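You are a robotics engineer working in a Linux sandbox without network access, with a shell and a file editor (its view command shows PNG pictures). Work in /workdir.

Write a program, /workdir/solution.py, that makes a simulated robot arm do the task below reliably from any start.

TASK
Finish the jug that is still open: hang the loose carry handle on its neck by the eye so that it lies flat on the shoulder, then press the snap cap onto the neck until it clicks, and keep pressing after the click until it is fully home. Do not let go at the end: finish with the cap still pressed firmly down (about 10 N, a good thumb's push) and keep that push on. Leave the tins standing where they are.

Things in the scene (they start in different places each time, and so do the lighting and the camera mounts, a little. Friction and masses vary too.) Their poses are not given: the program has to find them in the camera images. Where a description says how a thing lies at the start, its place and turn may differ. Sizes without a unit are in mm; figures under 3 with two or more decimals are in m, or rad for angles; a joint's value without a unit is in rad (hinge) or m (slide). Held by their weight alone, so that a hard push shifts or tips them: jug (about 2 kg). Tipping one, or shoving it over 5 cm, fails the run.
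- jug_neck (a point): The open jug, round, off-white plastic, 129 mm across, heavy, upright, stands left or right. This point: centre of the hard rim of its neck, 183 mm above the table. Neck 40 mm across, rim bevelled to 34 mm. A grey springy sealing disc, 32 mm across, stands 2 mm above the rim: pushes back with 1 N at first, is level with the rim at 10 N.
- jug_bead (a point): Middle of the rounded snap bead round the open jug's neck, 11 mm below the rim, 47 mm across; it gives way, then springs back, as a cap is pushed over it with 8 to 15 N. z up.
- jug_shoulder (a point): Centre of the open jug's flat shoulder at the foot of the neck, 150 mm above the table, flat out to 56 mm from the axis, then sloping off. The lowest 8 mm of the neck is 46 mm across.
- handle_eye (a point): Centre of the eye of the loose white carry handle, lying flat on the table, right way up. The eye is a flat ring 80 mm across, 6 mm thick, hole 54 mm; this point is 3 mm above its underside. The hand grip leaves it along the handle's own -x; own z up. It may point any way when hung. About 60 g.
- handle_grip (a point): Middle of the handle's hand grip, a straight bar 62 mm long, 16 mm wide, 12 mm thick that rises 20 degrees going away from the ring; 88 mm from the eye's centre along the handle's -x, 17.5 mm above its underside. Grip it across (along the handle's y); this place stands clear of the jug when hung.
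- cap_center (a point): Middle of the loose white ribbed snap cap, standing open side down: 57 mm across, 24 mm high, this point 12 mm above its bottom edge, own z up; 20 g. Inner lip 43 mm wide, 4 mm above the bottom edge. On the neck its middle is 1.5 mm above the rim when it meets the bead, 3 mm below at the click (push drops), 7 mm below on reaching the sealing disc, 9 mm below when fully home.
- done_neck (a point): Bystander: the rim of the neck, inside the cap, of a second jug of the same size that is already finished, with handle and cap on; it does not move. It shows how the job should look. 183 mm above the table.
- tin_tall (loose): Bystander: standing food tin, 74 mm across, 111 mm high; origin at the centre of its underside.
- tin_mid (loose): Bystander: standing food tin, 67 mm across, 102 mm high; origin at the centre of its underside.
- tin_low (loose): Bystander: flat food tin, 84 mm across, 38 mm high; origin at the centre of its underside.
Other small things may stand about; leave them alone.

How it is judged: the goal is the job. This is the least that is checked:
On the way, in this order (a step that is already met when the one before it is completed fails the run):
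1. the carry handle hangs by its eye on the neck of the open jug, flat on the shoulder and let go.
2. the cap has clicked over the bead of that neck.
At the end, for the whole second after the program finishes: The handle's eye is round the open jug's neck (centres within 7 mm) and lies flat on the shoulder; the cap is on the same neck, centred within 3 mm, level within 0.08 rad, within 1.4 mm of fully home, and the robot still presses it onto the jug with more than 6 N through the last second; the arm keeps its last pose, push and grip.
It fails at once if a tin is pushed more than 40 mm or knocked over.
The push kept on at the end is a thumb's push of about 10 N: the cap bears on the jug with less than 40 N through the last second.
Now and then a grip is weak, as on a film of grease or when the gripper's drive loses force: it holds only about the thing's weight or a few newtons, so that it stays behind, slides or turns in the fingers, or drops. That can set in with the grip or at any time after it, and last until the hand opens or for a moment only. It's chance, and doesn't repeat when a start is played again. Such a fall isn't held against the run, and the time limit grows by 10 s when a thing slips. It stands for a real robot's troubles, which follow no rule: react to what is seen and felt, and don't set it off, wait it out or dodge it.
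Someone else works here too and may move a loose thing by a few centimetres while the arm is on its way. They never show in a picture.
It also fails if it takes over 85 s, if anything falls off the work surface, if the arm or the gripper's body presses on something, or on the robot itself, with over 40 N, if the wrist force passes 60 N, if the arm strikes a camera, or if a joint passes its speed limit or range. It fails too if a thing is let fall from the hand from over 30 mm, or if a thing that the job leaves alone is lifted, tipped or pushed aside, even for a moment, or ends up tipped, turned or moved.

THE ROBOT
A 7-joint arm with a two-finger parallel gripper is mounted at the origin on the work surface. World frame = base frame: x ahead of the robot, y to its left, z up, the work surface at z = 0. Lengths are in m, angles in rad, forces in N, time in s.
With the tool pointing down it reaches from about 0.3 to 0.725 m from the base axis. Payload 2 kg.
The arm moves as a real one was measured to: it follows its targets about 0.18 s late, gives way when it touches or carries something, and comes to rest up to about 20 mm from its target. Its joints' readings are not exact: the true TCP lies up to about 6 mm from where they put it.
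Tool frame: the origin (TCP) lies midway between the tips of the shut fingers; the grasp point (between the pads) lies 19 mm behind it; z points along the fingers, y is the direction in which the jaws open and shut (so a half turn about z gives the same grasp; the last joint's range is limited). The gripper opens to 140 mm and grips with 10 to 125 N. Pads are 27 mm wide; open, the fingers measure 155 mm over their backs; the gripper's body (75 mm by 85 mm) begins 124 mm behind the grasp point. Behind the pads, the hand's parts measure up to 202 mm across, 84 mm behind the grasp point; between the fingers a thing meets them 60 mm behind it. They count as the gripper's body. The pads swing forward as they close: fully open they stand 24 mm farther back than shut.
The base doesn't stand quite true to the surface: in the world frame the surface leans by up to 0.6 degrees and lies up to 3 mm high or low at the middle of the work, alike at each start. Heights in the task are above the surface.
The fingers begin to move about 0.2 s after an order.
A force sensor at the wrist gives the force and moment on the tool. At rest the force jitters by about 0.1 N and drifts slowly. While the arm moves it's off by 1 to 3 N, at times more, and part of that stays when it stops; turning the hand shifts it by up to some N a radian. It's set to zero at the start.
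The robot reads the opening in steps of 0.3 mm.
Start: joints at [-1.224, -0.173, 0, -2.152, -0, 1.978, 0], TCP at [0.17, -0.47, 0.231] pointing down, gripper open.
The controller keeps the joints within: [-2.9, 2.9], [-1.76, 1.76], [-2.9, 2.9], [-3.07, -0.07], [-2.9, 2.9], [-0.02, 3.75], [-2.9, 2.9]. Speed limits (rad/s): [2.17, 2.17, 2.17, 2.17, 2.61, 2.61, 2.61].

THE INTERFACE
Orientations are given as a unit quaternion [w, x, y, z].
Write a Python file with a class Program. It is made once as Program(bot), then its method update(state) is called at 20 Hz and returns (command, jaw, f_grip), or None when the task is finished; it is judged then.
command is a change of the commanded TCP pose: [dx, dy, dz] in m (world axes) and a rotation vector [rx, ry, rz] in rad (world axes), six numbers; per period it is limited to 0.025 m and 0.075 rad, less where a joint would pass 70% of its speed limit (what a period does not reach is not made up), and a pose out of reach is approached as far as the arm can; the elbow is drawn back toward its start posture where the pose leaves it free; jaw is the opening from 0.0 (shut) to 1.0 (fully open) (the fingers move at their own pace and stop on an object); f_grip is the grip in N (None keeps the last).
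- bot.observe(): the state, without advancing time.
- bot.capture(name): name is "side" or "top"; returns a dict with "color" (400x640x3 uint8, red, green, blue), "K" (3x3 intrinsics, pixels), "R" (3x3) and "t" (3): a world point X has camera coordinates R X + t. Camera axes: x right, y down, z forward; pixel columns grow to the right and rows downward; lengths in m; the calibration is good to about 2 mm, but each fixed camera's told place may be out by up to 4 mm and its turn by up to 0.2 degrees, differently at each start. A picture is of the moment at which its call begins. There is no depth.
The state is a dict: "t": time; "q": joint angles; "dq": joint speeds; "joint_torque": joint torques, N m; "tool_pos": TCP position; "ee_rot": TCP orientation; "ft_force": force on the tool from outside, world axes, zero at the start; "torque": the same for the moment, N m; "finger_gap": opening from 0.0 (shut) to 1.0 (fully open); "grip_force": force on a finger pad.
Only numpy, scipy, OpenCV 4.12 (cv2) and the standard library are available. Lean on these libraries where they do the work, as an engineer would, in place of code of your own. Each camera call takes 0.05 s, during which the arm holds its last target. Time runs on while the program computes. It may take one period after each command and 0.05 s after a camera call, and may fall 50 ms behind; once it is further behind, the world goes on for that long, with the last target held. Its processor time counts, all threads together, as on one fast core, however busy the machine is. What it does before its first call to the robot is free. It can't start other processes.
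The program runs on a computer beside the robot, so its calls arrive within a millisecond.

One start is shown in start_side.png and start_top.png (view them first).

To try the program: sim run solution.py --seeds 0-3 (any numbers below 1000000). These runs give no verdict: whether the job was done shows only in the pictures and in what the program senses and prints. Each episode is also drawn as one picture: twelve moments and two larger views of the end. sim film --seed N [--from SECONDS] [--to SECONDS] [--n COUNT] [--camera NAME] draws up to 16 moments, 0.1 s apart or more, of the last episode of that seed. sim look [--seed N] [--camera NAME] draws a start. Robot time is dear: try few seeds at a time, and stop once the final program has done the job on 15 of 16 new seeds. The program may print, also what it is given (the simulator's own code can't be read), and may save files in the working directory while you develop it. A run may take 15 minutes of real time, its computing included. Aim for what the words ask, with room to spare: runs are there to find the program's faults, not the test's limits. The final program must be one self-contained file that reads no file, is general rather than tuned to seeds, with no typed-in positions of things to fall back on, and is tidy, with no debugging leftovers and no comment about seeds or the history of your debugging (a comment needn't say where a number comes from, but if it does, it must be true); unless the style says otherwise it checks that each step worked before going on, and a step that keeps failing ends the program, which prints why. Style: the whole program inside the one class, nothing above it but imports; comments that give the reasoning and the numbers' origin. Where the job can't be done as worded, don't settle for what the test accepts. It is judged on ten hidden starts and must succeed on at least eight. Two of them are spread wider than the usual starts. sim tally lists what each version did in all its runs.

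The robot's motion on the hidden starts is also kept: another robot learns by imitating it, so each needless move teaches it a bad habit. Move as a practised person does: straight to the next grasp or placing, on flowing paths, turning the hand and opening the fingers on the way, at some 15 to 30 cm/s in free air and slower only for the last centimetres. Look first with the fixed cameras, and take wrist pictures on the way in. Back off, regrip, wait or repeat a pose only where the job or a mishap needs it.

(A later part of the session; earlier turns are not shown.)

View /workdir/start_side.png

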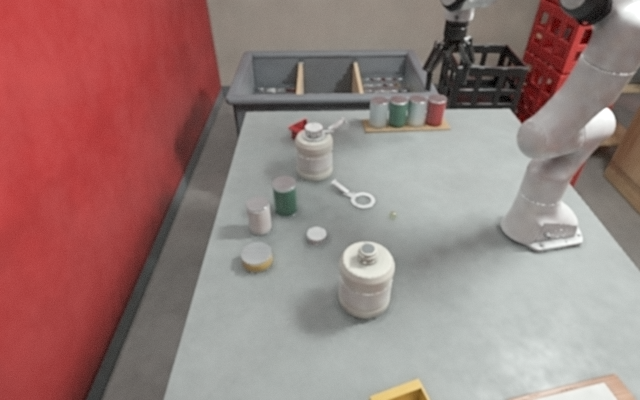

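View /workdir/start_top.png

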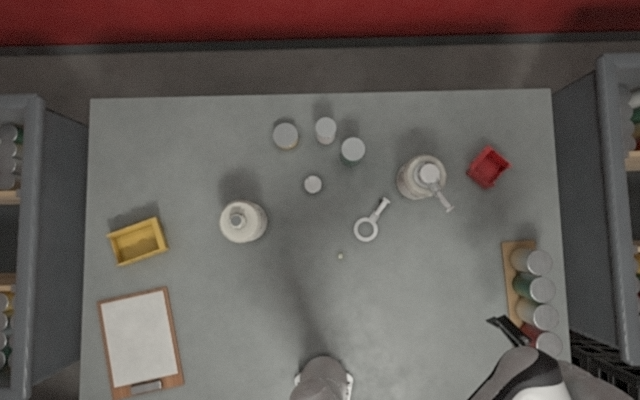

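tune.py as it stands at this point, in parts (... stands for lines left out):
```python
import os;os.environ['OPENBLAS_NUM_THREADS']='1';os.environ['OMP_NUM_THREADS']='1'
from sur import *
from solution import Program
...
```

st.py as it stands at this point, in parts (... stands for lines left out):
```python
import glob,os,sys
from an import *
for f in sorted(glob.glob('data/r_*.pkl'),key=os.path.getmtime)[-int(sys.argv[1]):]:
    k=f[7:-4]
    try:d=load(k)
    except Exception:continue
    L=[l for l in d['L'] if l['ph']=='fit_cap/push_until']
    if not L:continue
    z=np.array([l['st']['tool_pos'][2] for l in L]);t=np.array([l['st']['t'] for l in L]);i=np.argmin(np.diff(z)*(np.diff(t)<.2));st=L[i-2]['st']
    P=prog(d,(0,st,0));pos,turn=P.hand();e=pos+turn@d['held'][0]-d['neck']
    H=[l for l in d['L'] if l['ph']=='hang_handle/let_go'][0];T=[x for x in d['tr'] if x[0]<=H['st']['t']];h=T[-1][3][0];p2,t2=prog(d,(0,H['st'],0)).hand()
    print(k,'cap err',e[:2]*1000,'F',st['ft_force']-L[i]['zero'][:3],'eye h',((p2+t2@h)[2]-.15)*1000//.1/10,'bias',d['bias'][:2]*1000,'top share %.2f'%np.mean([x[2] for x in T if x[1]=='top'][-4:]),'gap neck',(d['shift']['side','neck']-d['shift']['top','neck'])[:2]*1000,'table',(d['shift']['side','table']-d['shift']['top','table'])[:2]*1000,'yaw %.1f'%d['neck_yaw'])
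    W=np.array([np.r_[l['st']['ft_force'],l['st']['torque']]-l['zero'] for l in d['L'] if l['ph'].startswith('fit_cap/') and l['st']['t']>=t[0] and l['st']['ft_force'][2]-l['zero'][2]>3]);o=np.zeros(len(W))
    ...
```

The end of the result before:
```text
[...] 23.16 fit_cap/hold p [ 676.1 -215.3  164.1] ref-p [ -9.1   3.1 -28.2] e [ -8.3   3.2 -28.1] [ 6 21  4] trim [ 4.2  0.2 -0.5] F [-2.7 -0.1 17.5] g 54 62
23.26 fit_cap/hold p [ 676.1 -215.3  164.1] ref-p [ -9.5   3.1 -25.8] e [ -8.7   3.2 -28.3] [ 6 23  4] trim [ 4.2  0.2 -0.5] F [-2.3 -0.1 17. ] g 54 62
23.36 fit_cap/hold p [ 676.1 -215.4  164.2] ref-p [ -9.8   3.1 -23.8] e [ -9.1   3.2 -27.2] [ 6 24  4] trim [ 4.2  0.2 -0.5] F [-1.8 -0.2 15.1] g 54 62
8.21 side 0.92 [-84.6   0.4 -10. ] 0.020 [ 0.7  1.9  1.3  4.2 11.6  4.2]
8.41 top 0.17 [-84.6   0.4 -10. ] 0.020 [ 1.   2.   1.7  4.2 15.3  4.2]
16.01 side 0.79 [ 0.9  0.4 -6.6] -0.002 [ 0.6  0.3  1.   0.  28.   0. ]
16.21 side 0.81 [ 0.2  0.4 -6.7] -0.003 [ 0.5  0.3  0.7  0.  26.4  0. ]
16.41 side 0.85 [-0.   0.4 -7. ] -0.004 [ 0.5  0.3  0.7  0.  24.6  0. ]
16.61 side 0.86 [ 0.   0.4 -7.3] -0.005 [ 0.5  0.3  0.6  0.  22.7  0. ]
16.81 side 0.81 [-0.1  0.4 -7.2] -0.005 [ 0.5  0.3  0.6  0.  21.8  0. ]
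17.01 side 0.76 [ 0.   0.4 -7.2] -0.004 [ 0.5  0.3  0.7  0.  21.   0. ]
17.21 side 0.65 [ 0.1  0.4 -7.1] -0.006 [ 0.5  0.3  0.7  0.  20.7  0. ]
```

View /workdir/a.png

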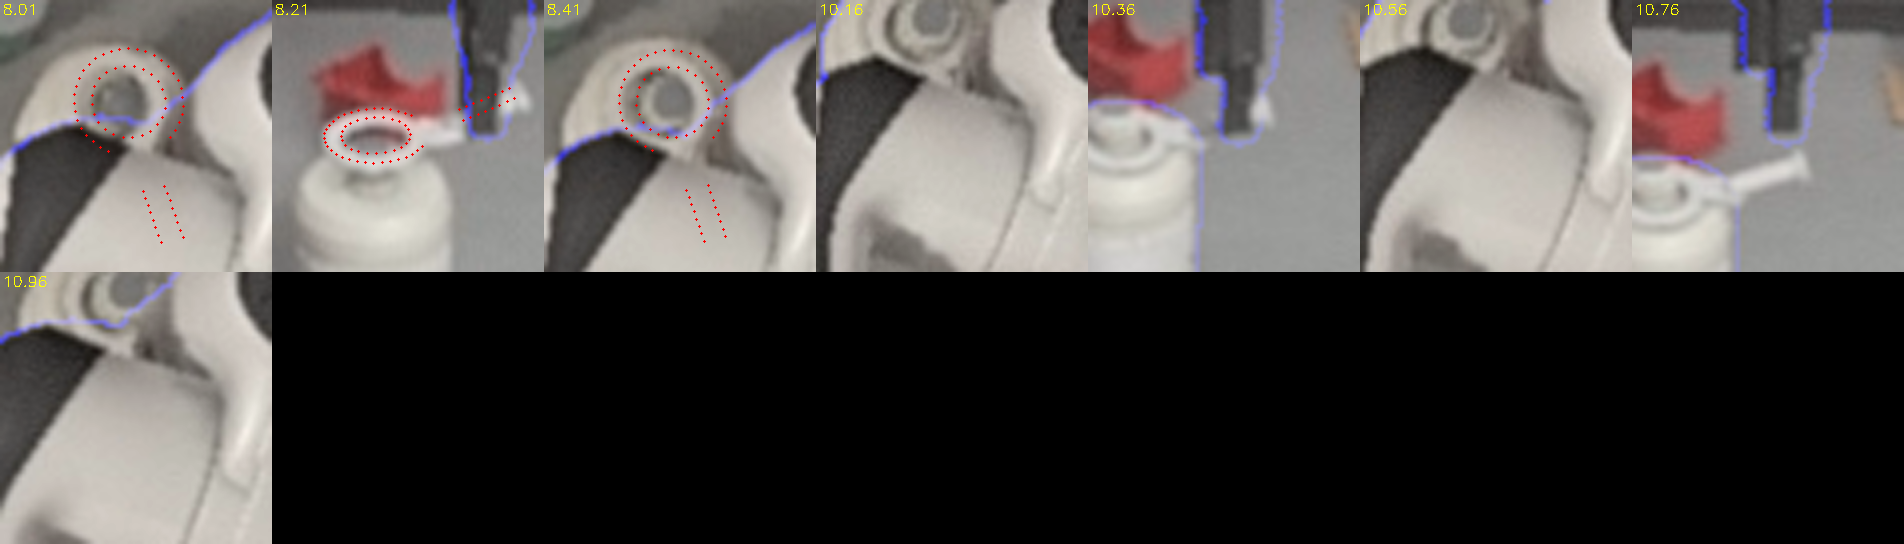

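```bash
cd /workdir; cp solution.py old1.py; cat > solution.py <<'E'
import collections
import itertools

import cv2
import numpy as np
from scipy.linalg import block_diag
from scipy.spatial.transform import Rotation
from scipy.special import comb


class Program:
    """Hang the carry handle on the open jug, then press the snap cap home and hold it there.

    Things are found by fitting their known outlines to edges in the two fixed cameras. Cameras
    and arm disagree by more than the neck's clearance, so what is carried is measured against
    the neck on the way there, and the last millimetres are felt with the wrist sensor.

    The job is a generator that yields once per control period. A pose of the hand is
    [x, y, z, yaw, pitch], the pitch being about the jaw axis; that of a thing is [x, y, z, yaw].
    The hand frame sits at the TCP with z up and y along the jaws.
    """

    class Failed(Exception):
        """A step keeps failing; the message says which."""

    PERIOD = 0.05
    TRIES = 4

    # Sizes from the task description.
    SHOULDER, RIM = 0.150, 0.183
    EYE_TO_GRIP = 0.088
    CAP_ON_BEAD, CAP_HOME = 0.1725, 0.162           # heights of the cap's bottom edge
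    FULL_GAP = 0.140

    AREA = np.array([[0.22, -0.56], [0.88, 0.56]])  # the table in front of the robot, x and y
    CELL = 0.003                                    # search grid: a pixel of the top camera

    # Speeds hold between pictures; with a picture every fourth period the arm makes 3/4 of them.
    CRUISE, CREEP, TURN = 0.33, 0.08, 1.3           # m/s, m/s, rad/s
    ACCEL, BRAKE = 0.7, 0.45                        # m/s^2
    SEAT_PUSH = 17.0    # more than the 15 N at which the stiffest bead gives way
    HOLD_PUSH = 11.0    # the seal is level at 10 N; the rest is room for sensor drift

    # The arm's links as modified DH rows: a, d, sine of the twist.
    LINKS = ((0, .333, 0), (0, 0, -1), (0, .316, 1), (.0825, 0, 1),
             (-.0825, .384, -1), (0, 0, 1), (.088, 0, 1))
    # What of the arm can hide things: link number, the two ends of a rod in its frame, radius.
    RODS = ((3, (0, 0, -.3), (0, 0, 0), .075), (4, (0, 0, -.05), (0, 0, .05), .075),
            (5, (0, 0, -.33), (0, .01, -.2), .068), (5, (0, .05, -.2), (0, .085, 0), .048),
            (5, (0, -.01, 0), (0, .075, 0), .06), (6, (0, 0, 0), (.088, 0, 0), .052),
            (7, (0, 0, -.045), (0, 0, .19), .05), (7, (.03, .05, .08), (.05, .03, .08), .036))
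    LAG = 0.18
    # Fitted to logged moves: the arm acts as springs on its joints plus one on its flange
    # (N m/rad, N/m), working against joint friction and a slight sag of the shoulder (N m).
    JOINT_SPRING = np.diag([40, 30, 50, 25, 35, 25, 10])
    FLANGE_SPRING = np.diag([400, 400, 400, 15, 15, 15])
    FRICTION = np.array([1.0, 1.3, 0.7, 0.95, 0.8, 0.85, 0.45])
    SAG = np.array([0, -1.25, 0, 0, 0, 0, 0])
    FLANGE = 0.244      # above the TCP
    SENSOR = 0.33       # likewise: the point about which moments are read, estimated from presses
    MAX_TRIM = np.array([.02] * 3 + [.05] * 3)
    # Joint steps under the controller's 70 % cut-off, so that no command is cut short.
    JOINT_STEP = 0.62 * PERIOD * np.array([2.17] * 4 + [2.61] * 3)
    WRIST_RANGE = 2.65  # of 2.9, leaving room for the elbow's drift

    def __init__(self, bot):
        self.bot = bot
        self.state = bot.observe()
        self.make_outlines()
        self.shifts = {}                            # corrections to the cameras' places

        position, turn = self.hand()
        self.ref = np.r_[position, np.arctan2(turn[1, 0], turn[0, 0]), 0.0]     # pose wanted now
        self.midway, self.expected = self.ref.copy(), self.ref.copy()
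        self.sent = position, Rotation.from_matrix(turn)
        self.trim, self.sliding = np.zeros(6), np.zeros(7)
        self.gap, self.squeeze = self.FULL_GAP, 50.0
        self.wrenches, self.zero, self.touching = collections.deque(maxlen=5), np.zeros(6), False

        # Kalman filter over the bias (where the cameras see the TCP, less where the joints put
        # it) and the held thing's place and attitude in the hand.
        self.bias, self.held = np.zeros(3), (np.zeros(3), np.eye(3))
        self.cov = self.spread(.005, .005, .003, *[0] * 6)
        self.hung, self.hung_seen = None, False     # the handle's pose on the jug
        self.steps = self.job()

    def update(self, state):
        # Where the arm should be by now: its target, seen through the lag in two stages.
        for _ in range(round((state["t"] - self.state["t"]) / 0.01)):
            self.midway += (self.ref - self.midway) * 0.02 / self.LAG
            self.expected += (self.midway - self.expected) * 0.02 / self.LAG
        self.state = state
        self.wrenches.append(np.r_[state["ft_force"], state["torque"]])
        try:
            next(self.steps)
        except StopIteration:
            return None
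        except self.Failed as why:
            self.say(f"stopped: {why}")
            return None
        return self.servo(), self.gap / self.FULL_GAP, self.squeeze

    def say(self, text):
        print(f"{self.state['t']:5.1f} s  {text}")

    # ------------------------------------------------------------------ the job

    def job(self):
        self.survey()
        mishaps = 0
        while True:
            if self.hung is None:
                if (yield from self.pick_handle()) and (yield from self.hang_handle()):
                    continue
            elif (yield from self.pick_cap()) and (yield from self.fit_cap()):
                return
            mishaps += 1
            if mishaps > self.TRIES:
                raise self.Failed(f"the {'handle' if self.hung is None else 'cap'} will not go on")
            yield from self.look_again()

    def pick_handle(self):
        """Grip the bar across, with the half turn of the hand that needs least turning in all."""
        options = []
        for half_turns, full_turns in itertools.product(range(-3, 4), range(-2, 3)):
            first = self.things["handle"][3] + half_turns * np.pi
            wish = self.hang_yaw + half_turns * np.pi + full_turns * 2 * np.pi
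            last = self.wrist_limited(wish, self.neck)
            if first == self.wrist_limited(first, self.grip_of(self.things["handle"])):
                # The cap is then picked and fitted at the same yaw, if the wrist allows.
                cost = (abs(first - self.ref[3]) + abs(last - first) + 20 * abs(last - wish)
                        + 3 * abs(last - self.wrist_limited(last, self.things["cap"])))
                options.append((cost, half_turns * np.pi, last))
        _, flip, self.neck_yaw = min(options)

        def aim():
            # Fingertips 7 mm above the table put the pads round the whole height of the bar.
            handle = self.things["handle"]
            return np.r_[(self.grip_of(handle) - self.bias)[:2], 0.007, handle[3] + flip, 0]

        self.gap, self.squeeze = 0.056, 50.0
        return (yield from self.grasp("handle", aim, 0.016, self.spin(-flip)))

    def hang_handle(self):
        """Lower the eye over the neck until the shoulder is felt, and let go."""
        picked_at, nudge = self.ref.copy(), np.zeros(3)

        def aim():
            # If the handle has turned a little in the fingers, the hand leans to level it.
            pitch = -self.droop() * np.sign(self.held[1][0, 0]) * (abs(self.droop()) > 0.05)
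            seat = self.neck + nudge + [0, 0, self.SHOULDER] - self.bias
            return np.r_[seat - self.spin(self.neck_yaw, pitch) @ self.held[0], self.neck_yaw, pitch]

        watch = self.watch_held_handle()
        gate = self.RIM + 0.002 - self.SHOULDER
        end = yield from self.travel(aim, gate + 0.022, watch, self.load(self.handle_outline))
        for attempt in range(self.TRIES):
            if end == "there":
                end = yield from self.lower(aim, gate, watch, past=0.012)
            if end != "touch":
                break
            touched = self.state["tool_pos"]
            # A light push lets the bevel and the bead guide an eye that is a little off.
            yield from self.push_until(3.0, floor=aim()[2] - 0.012)
            height = self.state["tool_pos"][2] - aim()[2]
            # The eye can catch on the rim, the bead or, 8 mm up, the neck's foot. So low a stop
            # that is still there after a correction is the shoulder, misjudged by the cameras.
            if height < (0.010 if attempt else 0.005):
                break
            self.say(f"the eye has caught on the neck, {height * 1000:.0f} mm too high")
            toward = yield from self.feel_for_neck()
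            nudge[:2] += toward * (0.005 if height > 0.015 else 0.002)
            end = yield from self.straight(aim() + [0, 0, height + 0.008, 0, 0], watch)
        else:
            end = "caught"
        if end != "touch":
            self.say(f"the handle has not reached the shoulder: {end}")
            if end != "dropped":
                yield from self.put_handle_down(picked_at, watch)
            return False

        # Whatever the hand had to give way is aiming error, which the cap should not repeat.
        # An eye that slid over the bead was off by its 3.5 mm of play on top of that.
        slid = self.state["tool_pos"] - touched
        if slid[2] < -0.012 and np.hypot(*slid[:2]) > 0.001:
            nudge[:2] += slid[:2] * (1 + 0.0035 / np.hypot(*slid[:2]))
        self.bias -= nudge
        heading = self.hand()[1] @ self.held[1][:, 0]
        self.hung = np.r_[self.neck[:2], self.SHOULDER, np.arctan2(heading[1], heading[0])]
        self.hung_seen = False
        self.say(f"handle on the shoulder {height * 1000:.1f} {nudge * 1000}")
        yield from self.let_go(0.05)
        return True

    def put_handle_down(self, picked_at, watch):
        """Lay the handle back where it lay, to grip it afresh."""
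        forward = np.r_[self.heading(picked_at[3]) * np.cos(picked_at[3] - self.things["handle"][3]), 0, 0]
        length = self.EYE_TO_GRIP + 0.040

        def rolled(angle):
            """The hand's pose with the eye's far edge on the table and the grip raised by `angle`."""
            return picked_at + length * ((1 - np.cos(angle)) * forward + [0, 0, np.sin(angle), 0, 0])

        def aim():
            return rolled(np.clip(self.droop(), 0, np.pi / 2))

        drops = (mishap if mishap == "dropped" else None for mishap in watch)
        if (yield from self.travel(aim, 0.0, drops, self.load(self.handle_outline), stop=True)) == "dropped":
            return
        self.squeeze = 10.0     # the lightest grip lets it turn between the pads
        self.tare()
        start = np.clip(self.droop(), 0, np.pi / 2)
        for u in np.linspace(0, 1, 8 + int(25 * start)):
            self.ref = rolled(start * (1 - u * u * (3 - 2 * u)))
            yield
            if self.wrench()[2] > 15:
                self.touching = True
                break
        yield from self.let_go(0.056)

    def pick_cap(self):
        """Grip the cap with the jaws turned as at the neck, unless a neighbour is in the way."""
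        self.gap, self.squeeze = 0.090, 60.0
        yaws = self.wrist_limited(self.neck_yaw + np.linspace(-1.6, 1.6, 33), self.things["cap"])
        room = self.clearance(np.c_[np.tile(self.things["cap"][:3], (len(yaws), 1)), yaws])
        yaw = yaws[np.argmax(np.minimum(room, 0.04) - 0.008 * abs(yaws - self.neck_yaw))]

        def aim():
            # The tips end 8 mm above the cap's edge, which keeps them off the handle at the end.
            return np.r_[self.things["cap"][:2] - self.bias[:2], 0.005, yaw, 0]

        return (yield from self.grasp("cap", aim, 0.057, np.eye(3)))

    def fit_cap(self):
        """Set the cap on the neck, press it over the bead and keep the push on."""
        nudge = np.zeros(3)

        def aim():
            seat = self.neck + nudge + [0, 0, self.CAP_ON_BEAD] - self.bias
            return np.r_[seat - self.spin(self.neck_yaw) @ self.held[0], self.neck_yaw, 0]

        watch = self.watch_held_cap()
        gate = self.RIM + 0.002 - self.CAP_ON_BEAD
        end = yield from self.travel(aim, gate + 0.024, watch, self.load(self.circle(0.0285, 0)))
        for _ in range(self.TRIES):
            if end == "there":
                end = yield from self.lower(aim, gate, watch, past=0.012)
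            if end == "dropped":
                self.say("the cap has slipped out of the fingers")
                return False
            if end == "touch":
                # Well below the home height it is the fingers that have slid down the cap.
                firm, stroke = yield from self.push_until(self.SEAT_PUSH, floor=aim()[2] - 0.019)
                self.say(f"firm {firm} click {stroke * 1000:.1f} {(self.state['tool_pos'][2] - aim()[2]) * 1000:.1f}")
                # From the crest of the bead to the hard rim the hand travels 8 to 9 mm.
                if firm and 0.0065 < stroke < 0.0115 and (yield from self.hold()):
                    return True
                if firm and not stroke and self.state["tool_pos"][2] > aim()[2] + 0.002:
                    self.say("the cap has caught on the rim")
                    nudge[:2] += 0.006 * (yield from self.feel_for_neck())
                    end = yield from self.straight(aim() + [0, 0, gate + 0.008, 0, 0], watch)
                    continue
            self.say("the fingers have slid on the cap; pressing it from above instead")
            self.bias -= nudge
            return (yield from self.press_from_above())
        raise self.Failed("the cap keeps catching on the rim")

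    def press_from_above(self):
        """Leave the cap on the neck and push it home with the shut fingertips."""
        top = np.r_[self.neck[:2] - self.bias[:2], self.CAP_HOME + 0.024, self.neck_yaw, 0]
        yield from self.let_go(0.072)
        yield from self.straight(top + [0, 0, 0.036, 0, 0], speed=0.08)
        self.gap = 0.0
        for _ in range(20):
            if self.opening() > 0.004:
                yield
        if (yield from self.lower(lambda: top, 0.024, itertools.repeat(None), past=0.012)) != "touch":
            self.say("the cap is not on the neck")
            return False
        firm, _ = yield from self.push_until(self.SEAT_PUSH, floor=top[2] - 0.012)
        # No bead bears that push, and caught on the rim the cap would stand 17 mm higher or more.
        if not (firm and self.state["tool_pos"][2] < top[2] + 0.010 and (yield from self.hold())):
            raise self.Failed("the cap does not go home")
        return True

    def grasp(self, name, aim, width, attitude):
        """Go to a thing on the table, following it if it is moved, and close on it."""
        watch = self.watch_table(name)
        yield from self.travel(aim, 0.05, watch)
        if name == "cap" and not self.hung_seen:
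            self.say("the handle has not been seen on the jug")
            return False
        if (yield from self.lower(aim, 0.03, watch, touch=4.0, tolerance=0.005)) == "touch":
            self.relax()
            if self.state["tool_pos"][2] > aim()[2] + 0.008:
                self.say(f"the fingers have come down on the {name}")
                return False
            # That was the table: leave room for the pads to swing forward.
            self.say("table")
            yield from self.straight(self.ref + [0, 0, 0.004, 0, 0])
        self.gap = 0.0
        for _ in range(30):
            yield
            if self.state["grip_force"] > 0.6 * self.squeeze or self.opening() < width / 2:
                break
        # The pads give by up to 4 mm under the grip.
        if not -0.007 < self.opening() - width < 0.003:
            self.say(f"missed the {name}: the jaws closed to {self.opening() * 1000:.0f} mm")
            yield from self.let_go(width + 0.035)
            return False
        self.start_tracking(self.things[name][:3], attitude)
        return True

    def let_go(self, gap):
        free = min(gap, self.opening() + 0.015) - 0.002
        self.gap = gap
        if self.touching:
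            self.relax()
        for _ in range(20):
            if self.opening() < free:
                yield

    def look_again(self):
        """After a mishap find the thing that is due, drawing back only as far as that needs."""
        self.gap = max(self.gap, 0.056)
        for bearing in (None, np.arctan2(self.ref[1], self.ref[0]), -1.0, 1.0):
            if bearing is None:
                # Clear of the table; meanwhile a fallen thing comes to rest.
                pose = self.ref.copy()
                pose[2] = max(pose[2] + 0.04, 0.10)
                yield from self.straight(pose, speed=0.1)
            else:
                spot = 0.38 * self.heading(bearing)
                pose = np.r_[spot[:2], 0.26, self.wrist_limited(self.ref[3], spot), 0]
                yield from self.travel(lambda: pose, 0.0, stop=True)
            self.hung_seen, views = False, []
            for camera in ("top", "side"):
                shot = self.shoot(camera)
                self.check_hung(shot)
                views.append(self.view(shot, "table", np.r_[self.ref[:2], 0]))
            name = "cap" if self.hung_seen else "handle"
            for view in views:
                pose = self.refine(view, name, self.locate([view], name, *self.AREA)[0])
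                match, visible = np.sum([self.match(each, name, [pose]) for each in views], axis=(0, 2))
                self.say(f"{name} {pose} {match} {visible}")
                if visible > 0.8 and match > 0.65 * visible and 0.28 < np.hypot(*pose[:2]) < 0.8:
                    self.things[name] = pose
                    self.hung = self.hung if self.hung_seen else None
                    return
        raise self.Failed(f"the {name} is not to be seen lying flat within reach")

    # ------------------------------------------------------------------ feeling

    def push_until(self, force, floor):
        """Lean on until `force` is borne without giving way, but not below the height `floor`.

        Returns whether it is borne, and how far the hand has come since a click (0 without one).
        """
        pushes, heights, crest = [], [], None
        for _ in range(160):
            pushes.append(self.wrench()[2])
            heights.append(self.state["tool_pos"][2])
            if heights[-1] < floor:
                break
            # At the click the loaded arm jumps ahead faster than it is being driven.
            jumped = len(heights) > 6 and heights[-4] - heights[-1] > 0.0045 and min(pushes[-7:-4]) > 5
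            if jumped and (crest is None or heights[-5] < crest - 0.004):
                crest = heights[-5]
            if len(heights) > 2 and min(pushes[-3:]) > force and np.ptp(heights[-3:]) < 0.001:
                return True, 0.0 if crest is None else crest - heights[-1]
            # The arm is a spring of about 0.6 N/mm: 25 mm/s raises the push by 15 N/s.
            self.lean(np.clip(0.005 * (force + 2 - pushes[-1]), 0, 0.025))
            yield
        return False, 0.0

    def hold(self):
        """Ease off to the push that is to stay on. False if the hand sinks meanwhile."""
        seated, steady = self.state["tool_pos"][2], 0
        for _ in range(100):
            lack = self.HOLD_PUSH - self.wrench()[2]
            steady = steady + 1 if abs(lack) < 1.0 else 0
            if self.state["tool_pos"][2] < seated - 0.0015:
                break
            if steady > 3:
                self.say(f"cap home and held with {self.wrench()[2]:.1f} N")
                return True
            self.lean(np.clip(0.006 * lack, -0.03, 0.025))
            yield
        return False

    def feel_for_neck(self):
        """The direction of the neck from the held thing: the side on which that rests on it."""
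        for _ in range(self.wrenches.maxlen):
            yield
        wrench = np.mean(self.wrenches, axis=0) - self.zero
        arm = self.hand()[1] @ (self.held[0] - [0, 0, self.SENSOR])
        moment = wrench[3:] - np.cross(arm, wrench[:3])
        side = np.array([-moment[1], moment[0]]) / max(wrench[2], 1.0)
        self.say(f"resting at {side * 1000} {wrench}")
        self.relax()
        return side / max(np.linalg.norm(side), 0.01)

    def lean(self, speed):
        """Press further down while giving way sideways, so that the neck can centre the load."""
        self.ref[:2] += 0.0015 * self.PERIOD * np.clip(self.wrench()[:2], -5, 5)
        self.ref[2] -= speed * self.PERIOD

    def relax(self):
        """Take the push off by putting the target where the hand is."""
        self.ref[:3] = self.midway[:3] = self.expected[:3] = self.state["tool_pos"]
        self.touching = False

    def tare(self):
        self.zero = np.mean(self.wrenches, axis=0)

    def wrench(self):
        return self.wrenches[-1] - self.zero

    # ------------------------------------------------------------------ watching on the way
    # A watcher is a generator that is stepped once per period and yields a mishap or None.
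    # A picture holds the arm for a period, so it takes one only every third step.

    def watch_table(self, name):
        """Follow a thing on the table, which someone may shift while the hand is on its way."""
        start = self.state["tool_pos"]
        for camera in itertools.cycle(("top", "side")):
            yield from (None, None, None)
            if self.state["tool_pos"][2] > 0.03:
                shot = self.shoot(camera)
                # Once the hand is well away from the hung handle, see that it has stayed on.
                if name == "cap" and np.linalg.norm(self.state["tool_pos"] - start) > 0.08:
                    self.check_hung(shot)
                self.follow(shot, name)

    def follow(self, shot, name):
        old = self.things[name]
        view = self.view(shot, "table", old[:3])
        new = self.locate([view], name, old[:2] - 0.06, old[:2] + 0.06, old[3])[0]
        (was, now), (was_visible, visible) = self.match(view, name, [old, new])
        # A partly hidden match counts only if the old place is seen to be empty.
        vacated = was_visible > 0.35 and was < 0.4 * was_visible
        if now > was + 0.25 and (now > 0.7 or vacated and now > max(0.65 * visible, 0.35)):
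            self.things[name] = new = self.refine(view, name, new)
            self.say(f"the {name} has moved by {np.linalg.norm(new[:2] - old[:2]) * 1000:.0f} mm")

    def check_hung(self, shot):
        """Note the handle as hung if its grip sticks out from the neck as it does when flat."""
        if not self.hung_seen:
            eye = self.neck + [0, 0, self.SHOULDER]
            yaw, score = self.find_bar([self.view(shot, "neck", eye)], eye)
            self.dbg = score
            if score > 0.55:
                self.hung, self.hung_seen = np.r_[eye, yaw], True

    def watch_held_handle(self):
        """Keep track of the eye in the hand, and notice when the handle turns or drops."""
        for camera in itertools.cycle(("top", "side")):
            for _ in range(3):
                yield "dropped" if self.opening() < 0.006 else "turned" if abs(self.droop()) > 0.45 else None
            self.track_handle(self.shoot(camera))

    def track_handle(self, shot):
        position, turn = self.hand()
        view = self.view(shot, "neck", position + turn @ self.held[0])
        pivot = np.array([0, 0, 0.011])             # the middle of the bar, between the pads
        angles = np.linspace(-1.7, 1.7, 69)
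        swings = self.spin(0, angles)
        places = pivot + swings @ (self.held[0] - pivot)
        scores, _ = self.contrast(view, self.ring_outline, position + self.bias + places @ turn.T,
                                  turn @ swings @ self.held[1])
        best = np.argmax(scores)
        # From above, a small swing cannot be told from an error of place.
        clear = abs(angles[best]) > (0.5 if shot["camera"] == "top" else 0.12)
        if clear and scores[best] > max(scores[len(angles) // 2] + 0.25, 0.45):
            self.held = places[best], swings[best] @ self.held[1]
            self.cov += self.spread(0, 0, 0, .004, 0, .004, 0, .05, 0)
            self.say(f"the handle has turned in the fingers, to {self.droop():.2f} rad")
        # The bias changes along the way, and the handle may creep round between the pads.
        creep = np.r_[0, 0, 0, np.cross([0, 1, 0], self.held[0] - pivot), 0, 1, 0]
        self.cov += self.spread(.0007, .0007, .0005, *[0] * 6) + np.outer(creep, creep) * 0.006 ** 2
        self.track(view, self.ring_outline)

    def watch_held_cap(self):
        """Measure where the cap sits along the pads; the arm hides it from the top camera."""
        while True:
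            for _ in range(3):
                yield "dropped" if self.opening() < 0.045 else None
            position, turn = self.hand()
            toward = turn.T @ (self.side_eye - position)
            # Only when seen along the jaws do both its flanks show beside the finger.
            if abs(toward[0]) < 0.4 * abs(toward[1]):
                self.cov += self.spread(0, 0, 0, .0005, 0, .0005, 0, .005, 0)
                self.track(self.view(self.shoot("side"), "neck", position), self.cap_silhouette(toward))

    def start_tracking(self, place, attitude):
        """The pads centre a thing across the jaws; along them it stays where it was seen."""
        position, turn = self.hand()
        along = np.diag([1, 0, 1]) @ turn.T
        self.held = along @ (place - position - self.bias), attitude
        link = np.r_[np.eye(3), -along, np.zeros((3, 3))]
        self.cov = link @ self.cov[:3, :3] @ link.T + self.spread(0, 0, 0, .0025, .0005, .0025, .005, .02, .005)

    def track(self, view, outline):
        """Kalman update from one picture of the held thing."""
        position, turn = self.hand()
        place, attitude = position + self.bias + turn @ self.held[0], turn @ self.held[1]
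        to_world = np.c_[np.eye(6, 3), block_diag(turn, turn)]
        before = to_world @ self.cov @ to_world.T
        reach = np.clip(0.003 + 3 * np.sqrt(before[:3, :3].max()), 0.008, 0.013)
        seen, seen_attitude, after, share = self.fit(view, outline, place, attitude, before, reach)
        if share > 0.3:
            gain = self.cov @ to_world.T @ np.linalg.inv(before)
            step = gain @ np.r_[seen - place, Rotation.from_matrix(seen_attitude @ attitude.T).as_rotvec()]
            self.cov += gain @ (after - before) @ gain.T
            self.bias += step[:3]
            self.held = self.held[0] + step[3:6], Rotation.from_rotvec(step[6:]).as_matrix() @ self.held[1]
        return share

    def droop(self):
        """By how much the held handle's eye has swung down."""
        return np.arctan2(-self.held[1][2, 0], self.held[1][2, 2])

    def load(self, outline):
        """A few points of the held thing, in the hand frame."""
        return outline[::6, :3] @ self.held[1].T + self.held[0]

    # ------------------------------------------------------------------ moving

    def travel(self, aim, hover, watch=None, load=None, stop=False):
        """Sweep in one curve to `hover` above aim(), which may change on the way."""
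        planned = aim()
        path = self.route(planned + [0, 0, hover, 0, 0], load)
        steps = np.diff(path, axis=0)
        # Turning counts as distance, so that the speed limit also bounds the turning rate.
        along = np.r_[0, np.cumsum(1e-6 + np.maximum(np.linalg.norm(steps[:, :3], axis=1),
                                                     abs(steps[:, 3]) * self.CRUISE / self.TURN))]
        # Slow down for bends, and in time for them and for the end.
        bend = np.linalg.norm(np.gradient(np.gradient(path[:, :3], along, axis=0), along, axis=0), axis=1)
        limit = np.clip(np.sqrt(self.BRAKE / (bend + 1e-6)), 0.05, self.CRUISE)
        limit[-1] = 0.02 if stop else self.CREEP
        for i in reversed(range(len(limit) - 1)):
            limit[i] = min(limit[i], np.sqrt(limit[i + 1] ** 2 + 2 * self.BRAKE * (along[i + 1] - along[i])))

        done, speed, change, rate = 0.0, 0.02, np.zeros(5), np.zeros(5)
        while done < along[-1]:
            mishap = next(watch) if watch else None
            if mishap:
                return mishap
            # A change of aim is blended in over about a quarter of a second.
            rate += 0.5 * (0.25 * (aim() - planned - change) - rate)
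            change += rate
            speed = min(speed + self.ACCEL * self.PERIOD, np.interp(done, along, limit))
            done += speed * self.PERIOD
            self.ref = np.array([np.interp(done, along, column) for column in path.T]) + change
            yield
        return "there"

    def route(self, end, load):
        """The shortest arch (a Bezier curve) to `end` that keeps hand and load clear."""
        u, k = np.linspace(0, 1, 48)[:, None], np.arange(6)
        blend = comb(5, k) * u ** k * (1 - u) ** (5 - k)
        heights = (0, .04, .08, .12, .17, .22, .28, .34)
        # Work below the jugs' tops is left straight upward and reached straight downward.
        rises = heights[2:] if self.ref[2] < 0.2 else heights
        falls = heights[1:] if end[2] < 0.25 else heights
        paths = []
        for rise, fall in itertools.product(rises, falls):
            first, last = self.ref + [0, 0, rise, 0, 0], end + [0, 0, fall, 0, 0]
            paths.append(blend @ [self.ref, first, first, last, last, end])
        paths = np.array(paths)
        room = self.clearance(paths, load)
        # 35 mm covers the errors and the corner that the lagging arm cuts; less at the two ends.
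        need = np.full(room.shape, 0.035)
        for i in (0, -1):
            sideways = np.linalg.norm(paths[..., :2] - paths[:, [i], :2], axis=2)
            need = np.minimum(need, room[:, [i]] + 0.7 * sideways)
        length = np.linalg.norm(np.diff(paths[..., :3], axis=1), axis=2).sum(1)
        return paths[np.argmin(length + 30 * np.maximum(need - room, 0).max(1))]

    def clearance(self, poses, load=None):
        """Least distance of hand and load from the upright cylinders that stand for things."""
        half = max(self.gap, 0 if load is None else self.opening()) / 2
        # Fingertip, finger's back, knuckle (202 mm across when fully open) and body.
        corners = ((.014, half + .01, 0), (.014, half + .025, .06),
                   (.02, .063 + .54 * half, .1), (.04, .045, .14))
        points = np.array([(x * i, y * j, z) for x, y, z in corners for i in (-1, 1) for j in (-1, 1)])
        if load is not None:
            points = np.r_[points, load]
        flat = (poses[..., :1] + 1j * poses[..., 1:2]
                + np.exp(1j * poses[..., 3:4]) * (points[:, 0] + 1j * points[:, 1]))
        height = poses[..., 2:3] + points[:, 2]
        cylinders = self.jugs + self.tins + [(x, y, 0.03, self.RIM + 0.003) for x, y, _, _ in self.jugs]
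        cylinders += [(*self.grip_of(handle)[:2], 0.035, self.SHOULDER + 0.04)
                      for handle in (self.done_handle, self.hung) if handle is not None]
        return np.min([np.maximum(abs(flat - (x + 1j * y)) - radius, height - top).min(-1)
                       for x, y, radius, top in cylinders], axis=0)

    def lower(self, aim, gate, watch, past=0.0, touch=1.5, tolerance=0.0022):
        """Come straight down to `past` below aim(), or until something is touched.

        The hand passes the height `gate` above aim(), where it could first strike, only once it
        is lined up. The force is zeroed just above there, as the sensor drifts on the way.
        """
        speed, waited = self.CREEP, 0
        self.tare()
        for _ in range(200):
            goal = aim()
            height = self.state["tool_pos"][2] - goal[2]
            if self.wrench()[2] > (touch if height < gate + 0.006 else 6.0):
                self.touching = True
                return "touch"
            if height > gate + 0.006:
                self.tare()
            if height < 0.002 - past:
                break
            mishap = next(watch)
            if mishap:
                return mishap
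            left = self.ref[2] - goal[2]
            wish = np.clip(0.022 + 1.6 * left, 0.022, self.CREEP)
            astray = np.linalg.norm(self.state["tool_pos"][:2] - goal[:2]) > tolerance
            if astray and gate < left < gate + 0.012 and waited < 30:
                wish, waited = min(wish, 4 * max(left - gate - 0.004, 0)), waited + 1
            speed += 0.6 * (wish - speed)
            z = max(self.ref[2] - speed * self.PERIOD, goal[2] - past - 0.001)
            self.ref = self.ref + 0.3 * (goal - self.ref)
            self.ref[2] = z
            yield
        return "there"

    def straight(self, pose, watch=None, speed=0.06):
        """A short straight move that eases in and out."""
        start = self.ref.copy()
        count = int(np.linalg.norm(pose[:3] - start[:3]) / speed / self.PERIOD) + 3
        for u in np.linspace(0, 1, count + 1)[1:]:
            mishap = next(watch) if watch else None
            if mishap:
                return mishap
            self.ref = start + (pose - start) * u * u * (3 - 2 * u)
            yield
        return "there"

    def servo(self):
        """The command that brings the arm onto self.ref in spite of its sag and friction."""
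        position, turn = self.hand()
        jacobian = self.jacobian(position)
        inverse = np.linalg.pinv(jacobian)
        # In contact the corrections are frozen: there the error is what makes the push.
        if not self.touching:
            error = np.r_[self.expected[:3] - position,
                          Rotation.from_matrix(self.spin(*self.expected[3:]) @ turn.T).as_rotvec()]
            ahead = self.ref - self.expected
            twist = np.r_[ahead[:3], turn[:, 1] * ahead[4] + [0, 0, ahead[3]]] / self.LAG
            # At speed the error is mostly inertia, which must not be learnt as an offset.
            calm = 1 / (1 + (np.linalg.norm(ahead * [1, 1, 1, .2, .2]) / 0.014) ** 4)
            self.trim = np.clip(self.trim + 1.8 * self.PERIOD * calm * error, -self.MAX_TRIM, self.MAX_TRIM)
            # Which way each joint is to slide; the elbow's own drift is taken as it is measured.
            rates = self.state["dq"] + inverse @ (twist + 3 * error - jacobian @ self.state["dq"])
            self.sliding += 0.6 * (np.tanh(rates / 0.012) - self.sliding)
        flange = self.jacobian(position + self.FLANGE * turn[:, 2])
        spring = self.JOINT_SPRING + flange.T @ self.FLANGE_SPRING @ flange
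        extra = self.trim + jacobian @ np.linalg.solve(spring, 0.95 * self.FRICTION * self.sliding + self.SAG)
        extra[:3] += (self.ref - 2 * self.midway + self.expected)[:3]   # acceleration, for the inertia

        target = Rotation.from_rotvec(extra[3:]) * Rotation.from_matrix(self.spin(*self.ref[3:]))
        step = np.r_[self.ref[:3] + extra[:3] - self.sent[0], (target * self.sent[1].inv()).as_rotvec()]
        step /= max(1, np.linalg.norm(step[:3]) / 0.024, np.linalg.norm(step[3:]) / 0.072,
                    abs(inverse @ step / self.JOINT_STEP).max())
        self.sent = self.sent[0] + step[:3], Rotation.from_rotvec(step[3:]) * self.sent[1]
        return step

    def frames(self):
        """The seven link frames in the world."""
        frames = [np.eye(4)]
        for (a, d, sa), angle in zip(self.LINKS, self.state["q"]):
            ca, c, s = 1 - abs(sa), np.cos(angle), np.sin(angle)
            frames.append(frames[-1] @ [[c, -s, 0, a], [s * ca, c * ca, -sa, -sa * d],
                                        [s * sa, c * sa, ca, ca * d], [0, 0, 0, 1]])
        return np.array(frames[1:])

    def jacobian(self, point):
        frames = self.frames()
        axes = frames[:, :3, 2]
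        return np.c_[np.cross(axes, point - frames[:, :3, 3]), axes].T

    def wrist_limited(self, yaw, place):
        """The nearest yaw that the last joint allows there: it stands at bearing minus yaw."""
        bearing = np.arctan2(place[1], place[0])
        return np.clip(yaw, bearing - self.WRIST_RANGE, bearing + self.WRIST_RANGE)

    def hand(self):
        """Position and rotation matrix of the hand frame."""
        tool = Rotation.from_quat(self.state["ee_rot"], scalar_first=True).as_matrix()
        return np.array(self.state["tool_pos"]), tool * [1, -1, -1]

    def opening(self):
        return self.state["finger_gap"] * self.FULL_GAP

    def grip_of(self, handle):
        return handle[:3] - self.EYE_TO_GRIP * self.heading(handle[3])

    @staticmethod
    def spin(yaw, pitch=0.0):
        return Rotation.from_euler("ZY", np.stack(np.broadcast_arrays(yaw, pitch), -1)).as_matrix()

    @staticmethod
    def heading(yaw):
        return np.array([np.cos(yaw), np.sin(yaw), 0])

    @staticmethod
    def spread(*sigmas):
        """A diagonal covariance; a sigma of 0 all but pins that freedom."""
        return np.diag(np.maximum(sigmas, 1e-5) ** 2)

    # ------------------------------------------------------------------ finding things
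    # An outline has one row per edge point: position (3), outward normal (3), height of the wall
    # below the edge, and +1 if the thing is brighter than its ground, -1 if darker, 0 if either.

    @staticmethod
    def circle(radius, z, wall=0.0, count=32, sign=1, hole=False, about=0.0, span=2 * np.pi):
        angle = about + ((np.arange(count) + 0.5) / count - 0.5) * span
        out = np.c_[np.cos(angle), np.sin(angle), np.zeros(count)]
        return np.c_[radius * out + [0, 0, z], -out if hole else out,
                     np.full(count, wall), np.full(count, sign)]

    def make_outlines(self):
        # The ring's outer edge is left open where the grip joins it.
        self.ring_outline = np.r_[self.circle(0.040, 0.006, 0.006, 32, span=5.2),
                                  self.circle(0.027, 0.006, 0.006, 24, hole=True)]
        slope = np.tan(np.radians(20))
        self.bar_outline = np.array([[-x, 0.008 * side, 0.024 + slope * (x - self.EYE_TO_GRIP),
                                      0, side, 0, 0.012, 1]
                                     for x in np.linspace(0.068, 0.108, 8) for side in (-1, 1)])
        self.handle_outline = np.r_[self.ring_outline, self.bar_outline]
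        self.cap_top = self.circle(0.0285, 0.024, 0.024)

    def cap_silhouette(self, toward):
        """The cap as seen from the direction `toward`: far top edge, near bottom edge, flanks."""
        near = np.arctan2(toward[1], toward[0])
        return np.vstack([self.circle(0.0285, 0.024, count=16, about=near + np.pi, span=np.pi),
                          self.circle(0.0285, 0, count=16, about=near, span=np.pi),
                          *(self.circle(0.0285, z, count=2, about=near) for z in (.003, .009, .015, .021))])

    def survey(self):
        """Find everything while the arm is still out of the way."""
        views = top, side = [self.view(self.shoot(camera)) for camera in ("top", "side")]
        level, flat = np.eye(3), self.spread(.02, .02, 0, 0, 0, 0)

        # Only the open jug shows the grey disc. From above, a jug ends half way down its slope.
        disc, jug = self.circle(0.016, self.RIM + 0.002, count=24, sign=-1), self.circle(0.061, 0.146, count=40)
        neck, score = self.search([top], np.r_[disc, jug], *self.AREA)
        if score < 0.55:
            raise self.Failed("the open jug is not to be seen")
        neck = self.fit(top, disc, neck, level, flat)[0]
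        self.jugs, self.tins = [(*neck[:2], 0.065, self.SHOULDER)], []
        done = self.search([top], jug, *self.AREA, avoid=self.jugs)[0] + [0, 0, self.SHOULDER]
        self.jugs.append((*done[:2], 0.065, self.SHOULDER))
        self.done_handle = np.r_[done, self.find_bar([top], done)[0]]

        # How far the side camera puts each thing from where the top camera does.
        self.things, gaps = {}, []
        for name, outline in (("handle", self.ring_outline), ("cap", self.cap_top)):
            pose, score = self.locate(views, name, *self.AREA)
            if score < 0.5:
                raise self.Failed(f"the {name} is not to be seen")
            self.things[name] = pose = self.refine(top, name, pose)
            seen, _, _, share = self.fit(side, outline, pose[:3], self.spin(pose[3]), flat, 0.012)
            if share > 0.7:
                gaps.append(seen - pose[:3])
        on_table = np.mean(gaps or [np.zeros(3)], axis=0)
        # From the side the disc is small, but the shoulder's far edge stands out.
        self.side_eye = side["eye"]
        sight = np.arctan2(self.side_eye[1] - neck[1], self.side_eye[0] - neck[0])
        outline = np.r_[disc, self.circle(0.057, 0.149, count=24, about=sight + np.pi, span=np.pi)]
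        doubt = self.spread(.002, .0015, 0, 0, 0, 0) if gaps else flat
        at_neck = self.fit(side, outline, neck + on_table, level, doubt)[0] - neck

        # Shift the cameras until they agree, on the table and at the neck. They meet half way in
        # x; in y the top camera is the better one, as the side camera looks along it.
        common = on_table * [0.5, 0.35, 0]
        self.shifts = {("top", "table"): -common, ("side", "table"): on_table - common,
                       ("top", "neck"): -common, ("side", "neck"): at_neck - common}
        self.neck = neck + common
        for pose in self.things.values():
            pose[:3] += common
        # The handle is hung with its grip toward the robot and the jaws along the side camera's
        # line of sight: so both cameras see the eye, and the side camera later sees the cap.
        self.hang_yaw = sight - np.pi / 2

        loose = [(*place[:2], 0.03, 0) for place in (*self.things.values(), self.grip_of(self.things["handle"]))]
        for view, cylinder in itertools.product(views, self.jugs):
            self.hide(view, *cylinder)
        for radius, height in ((0.037, 0.111), (0.042, 0.038), (0.0335, 0.102)):
            # A lid can be as grey as the table, so the foot is used too, where it faces the cameras.
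            outline = np.r_[self.circle(radius, height, count=24, sign=0),
                            self.circle(radius, 0, count=14, sign=0, about=2.55, span=3.3)]
            tin = self.search(views, outline, *self.AREA, avoid=self.jugs + self.tins + loose)[0]
            self.tins.append((*tin[:2], radius, height))

    def table_outline(self, view, name, place):
        """The cap's top alone could be mistaken for its foot, so its silhouette goes with it."""
        if name == "handle":
            return self.handle_outline
        return np.r_[self.cap_top[::2], self.cap_silhouette(view["eye"] - place)]

    def locate(self, views, name, low, high, yaw=None):
        """Rough pose and score of the handle or the cap on the table."""
        if name == "handle":
            place, score = self.search(views, self.ring_outline, low, high, avoid=self.jugs)
            return np.r_[place, self.find_bar(views, place, yaw)[0]], score
        outline = self.cap_top if len(views) > 1 else self.table_outline(views[0], name, np.r_[(low + high) / 2, 0])
        place, score = self.search(views, outline, low, high, avoid=self.jugs + self.tins)
        return np.r_[place, 0], score

    def match(self, view, name, poses):
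        poses = np.array(poses)
        return self.contrast(view, self.table_outline(view, name, poses[0, :3]), poses[:, :3], self.spin(poses[:, 3]))

    def refine(self, view, name, pose):
        outline = self.handle_outline if name == "handle" else self.cap_top
        start = self.spin(pose[3])
        place, turn, _, _ = self.fit(view, outline, pose[:3], start,
                                     self.spread(.005, .005, 0, 0, 0, .05 * (name == "handle")))
        return np.r_[place, pose[3] + Rotation.from_matrix(turn @ start.T).as_rotvec()[2]]

    def find_bar(self, views, eye, earlier=None):
        """Yaw and score of the handle whose eye is at `eye`; if it is hidden, the earlier yaw."""
        turns = np.linspace(-np.pi, np.pi, 241)
        yaws = turns + (earlier or 0.0)
        places = np.tile(eye, (len(yaws), 1))
        scores = sum(self.contrast(view, self.bar_outline, places, self.spin(yaws))[0] for view in views)
        if earlier is not None:
            scores = np.maximum(scores, 0.45) - 0.4 * abs(turns)
        return yaws[np.argmax(scores)], scores.max()

    # ------------------------------------------------------------------ pictures

    def shoot(self, camera):
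        shot = self.bot.capture(camera)
        grey = cv2.transform(shot["color"].astype(np.float32), np.full((1, 3), 1 / 3))
        # The offset keeps ratios of brightness tame in the dark.
        return dict(shot, camera=camera, grey=cv2.GaussianBlur(grey, (0, 0), 0.5) + 10)

    def view(self, shot, level=None, subject=None):
        """A shot as calibrated for `level`, with a mask of what stands in front of `subject`."""
        rotation = shot["R"]
        eye = -rotation.T @ shot["t"] - self.shifts.get((shot["camera"], level), 0)
        view = {"grey": shot["grey"], "open": np.ones_like(shot["grey"]), "eye": eye,
                "matrix": shot["K"] @ np.c_[rotation, -rotation @ eye]}
        if subject is None:
            return view

        frames, (position, turn), half = self.frames(), self.hand(), self.opening() / 2
        rods = [(np.array([a, b]) @ frames[link - 1, :3, :3].T + frames[link - 1, :3, 3], radius)
                for link, a, b, radius in self.RODS]
        finger = np.array([[0, half + .004, .012], [0, half + .01, .07], [0, .045 + half / 2, .11], [0, .02, .15]])
        for side in (-1, 1):
            joints = position + finger * [1, side, 1] @ turn.T
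            rods += [(joints[:2], 0.0135), (joints[1:3], 0.02), (joints[2:], 0.02)]
        for ends, radius in rods:
            balls = np.linspace(*ends, 8) + self.bias
            for pixel, distance in zip(self.project(view, balls), np.linalg.norm(balls - eye, axis=1)):
                if distance < np.linalg.norm(subject - eye):
                    cv2.circle(view["open"], np.round(pixel).astype(int).tolist(),
                               round(1.05 * shot["K"][0, 0] * radius / distance), 0, -1)
        for x, y, radius, top in self.jugs + self.tins:
            if subject[2] < top - 0.02 and np.hypot(x - eye[0], y - eye[1]) < np.hypot(*(subject - eye)[:2]) + 0.06:
                self.hide(view, x, y, radius, top)
        return view

    def hide(self, view, x, y, radius, top):
        """Mask an upright cylinder."""
        rims = np.r_[self.circle(radius, 0), self.circle(radius, top)][:, :3] + [x, y, 0]
        cv2.fillConvexPoly(view["open"], cv2.convexHull(np.round(self.project(view, rims)).astype(np.int32)), 0)

    @staticmethod
    def project(view, points):
        pixels = points @ view["matrix"][:, :3].T + view["matrix"][:, 3]
        return (pixels[..., :2] / pixels[..., 2:]).astype(np.float32)

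    def sample(self, view, points, layer="grey"):
        """A layer of the view at a two-dimensional array of world points."""
        method = cv2.INTER_CUBIC if layer == "grey" else cv2.INTER_NEAREST
        return cv2.remap(view[layer], self.project(view, points), None, method, borderMode=cv2.BORDER_REPLICATE)

    def contrast(self, view, outline, places, turns):
        """Per pose, the shares of the outline that show bright against dark and that are in view."""
        points = outline[:, :3] @ turns.transpose(0, 2, 1) + places[:, None]
        step = 0.004 * outline[:, 3:6] @ turns.transpose(0, 2, 1)
        inside, outside = self.sample(view, points - step), self.sample(view, points + step)
        visible = self.sample(view, points, "open")
        return (visible * np.tanh(20 * (inside - outside) / (inside + outside))).mean(1), visible.mean(1)

    def slopes(self, view, z, corner, size):
        """Direction of the brightness slope on a grid at height z; under 2 % a cell it fades out."""
        to_image = view["matrix"] @ [[self.CELL, 0, corner[0]], [0, self.CELL, corner[1]], [0, 0, z], [0, 0, 1]]
        plan, visible = (cv2.warpPerspective(view[layer], to_image, size, borderMode=cv2.BORDER_REPLICATE,
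                                             flags=cv2.INTER_LINEAR | cv2.WARP_INVERSE_MAP)
                         for layer in ("grey", "open"))
        gx, gy = (cv2.Sobel(np.log(plan), -1, *order, scale=1 / 8) for order in ((1, 0), (0, 1)))
        scale = visible / np.sqrt(gx ** 2 + gy ** 2 + 0.02 ** 2)
        return gx * scale, gy * scale

    def search(self, views, outline, low, high, avoid=()):
        """The place where brightness slopes across the outline most consistently, and its score."""
        pad = 22    # cells, more than the largest outline's radius
        width, depth = np.ceil((high - low) / self.CELL).astype(int)
        total = np.zeros((depth, width), np.float32)
        for view in views:
            votes = np.zeros_like(total)
            for z in np.unique(outline[:, 2]):
                gx, gy = self.slopes(view, z, low - pad * self.CELL, (width + 2 * pad, depth + 2 * pad))
                for x, y, _, nx, ny, _, _, sign in outline[outline[:, 2] == z].tolist():
                    row, column = pad + round(y / self.CELL), pad + round(x / self.CELL)
                    window = np.s_[row:row + depth, column:column + width]
                    slope = gx[window] * nx + gy[window] * ny
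                    votes += -sign * slope if sign else slope ** 2
            # A second camera may disagree with the first by a few cells.
            total += votes if view is views[0] else cv2.dilate(votes, np.ones((5, 5)))
        for x, y, radius, _ in avoid:
            centre = np.round(([x, y] - low) / self.CELL).astype(int)
            cv2.circle(total, centre.tolist(), int((radius + 0.02) / self.CELL), -1, -1)
        _, best, _, cell = cv2.minMaxLoc(total)
        return np.r_[low + self.CELL * np.array(cell), 0], best / len(outline) / len(views)

    def edges(self, view, points, normals, sign, span):
        """Distance along each normal to the nearest clear edge, and the trust in it (0 to 1)."""
        offsets, pitch = np.linspace(-span - 0.003, span + 0.003, 25, retstep=True)
        profile = self.sample(view, points[:, None] + offsets[:, None] * normals[:, None])
        slope = -sign[:, None] * np.gradient(profile, pitch / self.CELL, axis=1) / profile.mean(1, keepdims=True)
        before, middle, after = slope[:, :-2], slope[:, 1:-1], slope[:, 2:]
        peaks = np.clip(middle, 0, 0.08) * (middle >= before) * (middle > after)
        best = np.arange(len(points)), np.argmax(peaks * np.exp(-0.5 * (offsets[1:-1] / span) ** 2), axis=1)
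        # A parabola through the peak places it to a fraction of a pixel.
        a, b, c = before[best], middle[best], after[best]
        distance = offsets[best[1] + 1] + pitch * np.clip((c - a) / np.maximum(4 * b - 2 * a - 2 * c, 1e-9), -1, 1)
        return distance, np.minimum(peaks[best] / 0.04, 1) * self.sample(view, points[None], "open")[0]

    def fit(self, view, outline, place, turn, cov, reach=0.008):
        """Move a pose with covariance `cov` onto the edges in one picture.

        Returns position, rotation, covariance and the share of the outline that found its edge.
        A seventh unknown takes up the swelling of bright things by blur.
        """
        prior = block_diag(np.linalg.inv(cov), 0.001 ** -2)
        moved, sign = np.zeros(7), outline[:, 7]
        for span in (reach, 0.7 * reach, 0.005, 0.004):
            points, normals, up = outline[:, :3] @ turn.T + place, outline[:, 3:6] @ turn.T, turn[:, 2]
            rays = points - view["eye"]
            slant = (normals * rays).sum(1) / (rays @ up)
            # Where the wall below an edge faces the camera, either of its borders may be seen.
            wall = outline[:, 6] * np.maximum(slant, 0)
            variance = 0.001 ** 2 * (1 + slant ** 2) + wall ** 2
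            distance, trust = self.edges(view, points, normals, sign, span)
            distance -= np.minimum(wall, 0.003) / 2

            # Robust least squares. Neighbouring points share their errors, so four count as one.
            effect = normals - slant[:, None] * up
            design = np.c_[effect, np.cross(points - place, effect), sign]
            step = np.zeros(7)
            for scale in (span, span / 2, span / 3):
                misfit = (distance - design @ step) ** 2 / (scale ** 2 * (1 + slant ** 2))
                weight = trust / variance / (1 + misfit) ** 2 / 4
                information = design.T @ (design * weight[:, None]) + prior
                step = np.linalg.solve(information, design.T @ (weight * distance) - prior @ moved)
            moved[:6] += step[:6]
            place, turn = place + step[:3], Rotation.from_rotvec(step[3:6]).as_matrix() @ turn
        share = np.average(trust * ((distance - design @ step) ** 2 < 4 * variance), weights=1 / variance)
        return place, turn, np.linalg.inv(information)[:6, :6], share
E
cat > replay.py <<'E'
import os;os.environ['OPENBLAS_NUM_THREADS']='1'
import glob,sys,io,contextlib,time
from an import load,np,cv2,Program
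from multiprocessing import Pool
def one(k):
  try:d=load(k)
  except Exception:return ''
  o=io.StringIO()
  with contextlib.redirect_stdout(o):
    cur=[0];pics=d['pics']
    class B:
        observe=lambda s:pics[0][1]
        def capture(s,n):
            c=pics[cur[0]];cur[0]+=1;assert c[0]==n;return c[2]
    P=Program(B());P.survey();P.say=lambda t:None
    def shot(i):cur[0]=i;P.state=pics[i][1];return P.shoot(pics[i][0])
    def first(tag):
        idx=[i for i,p in enumerate(pics) if p[4].startswith(tag)]
        return [i for n,i in enumerate(idx) if i==idx[0]+n]
    r=np.random.default_rng(0);res=[]
    def fol(name):
        idx=first('pick_'+name);log=[];t0=P.things[name].copy()
        for i in idx:
            b=P.things[name];P.follow(shot(i),name)
            if P.things[name] is not b:log.append((round(P.state['t'],1),pics[i][0],((P.things[name]-b)*1000).round().tolist()))
        true=P.things[name].copy();E=[]
        late=[i for i in idx if np.linalg.norm(pics[i][1]['tool_pos']-(P.grip_of(true) if name=='handle' else true[:3]))<.11]
        for n in range(6):
            a=n*1.047;P.things[name]=true+[.025*np.cos(a),.025*np.sin(a),0,0]
            for i in late:P.follow(shot(i),name)
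            E.append(round(np.linalg.norm((P.things[name]-true)[:2])*1000))
        P.things[name]=true;print('   ',name,log,E,len(late))
    print(k,'gap',(P.shifts['side','neck']-P.shifts['top','neck'])[:2]*1000,(P.shifts['side','table']-P.shifts['top','table'])[:2]*1000,'tins',[np.round(t[:2],2).tolist() for t in P.tins])
    fol('handle')
    P.state=[l for l in d['L'] if l['ph'].startswith('hang')][0]['st'];pos,turn=P.hand();h=P.things['handle']
    P.start_tracking(h[:3],P.spin(0 if turn[:,0]@P.heading(h[3])>0 else np.pi));sh=[];tr=P.track
    P.track=lambda v,o:sh.append(tr(v,o));P.say=print
    for i in first('hang'):
        P.track_handle(shot(i))
        if 'v' in sys.argv:print(pics[i][0],'%.2f %.2f'%(P.state['t'],sh[-1]),P.bias*1000,P.held[0]*1000,'%.3f'%P.droop(),np.sqrt(np.diag(P.cov))*1000)
    P.say=lambda t:None
    P.state=[l for l in d['L'] if l['ph']=='hang_handle/let_go'][0]['st'];pos,turn=P.hand();print('    eye',(pos+P.bias+turn@P.held[0]-P.neck-[0,0,.15])*1000,'bias',P.bias*1000,'top',np.round(sh[::2][-6:],2).tolist())
    sc=[]
    for tag in('pick_handle','pick_cap'):
        s=[]
        for i in first(tag)[4*(tag=='pick_cap'):]:P.hung_seen=False;P.check_hung(shot(i));s.append(round(float(P.dbg),2))
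        sc.append(s)
    print('    hung no',max(sc[0]),'yes',sc[1])
    fol('cap')
    F=[l for l in d['L'] if l['ph'].startswith('fit_cap')];L=[l for l in F if l['ph']=='fit_cap/push_until']
    if L:
        P.state=F[0]['st'];P.start_tracking(P.things['cap'][:3],np.eye(3))
        for i in first('fit_cap'):
            s=shot(i);pos,turn=P.hand();P.cov+=P.spread(0,0,0,.0005,0,.0005,0,.005,0);P.track(P.view(s,'neck',pos),P.cap_silhouette(turn.T@(P.side_eye-pos)))
        z=np.array([l['st']['tool_pos'][2] for l in L]);t=np.array([l['st']['t'] for l in L]);i=np.argmin(np.diff(z)*(np.diff(t)<.2));P.state=L[i-2]['st'];pos,turn=P.hand()
        print('    CAP err',(pos+P.bias+turn@P.held[0]-P.neck-[0,0,.170])*1000,'bias',P.bias*1000,P.held[0]*1000)
  return o.getvalue()
if __name__=='__main__':
    ks=[f[7:-4] for f in sorted(glob.glob('data/r_*.pkl'),key=os.path.getmtime)]
    with Pool(4) as p:print(''.join(p.map(one,[k for k in ks if k in sys.argv] or ks)))
E
python3 replay.py
```

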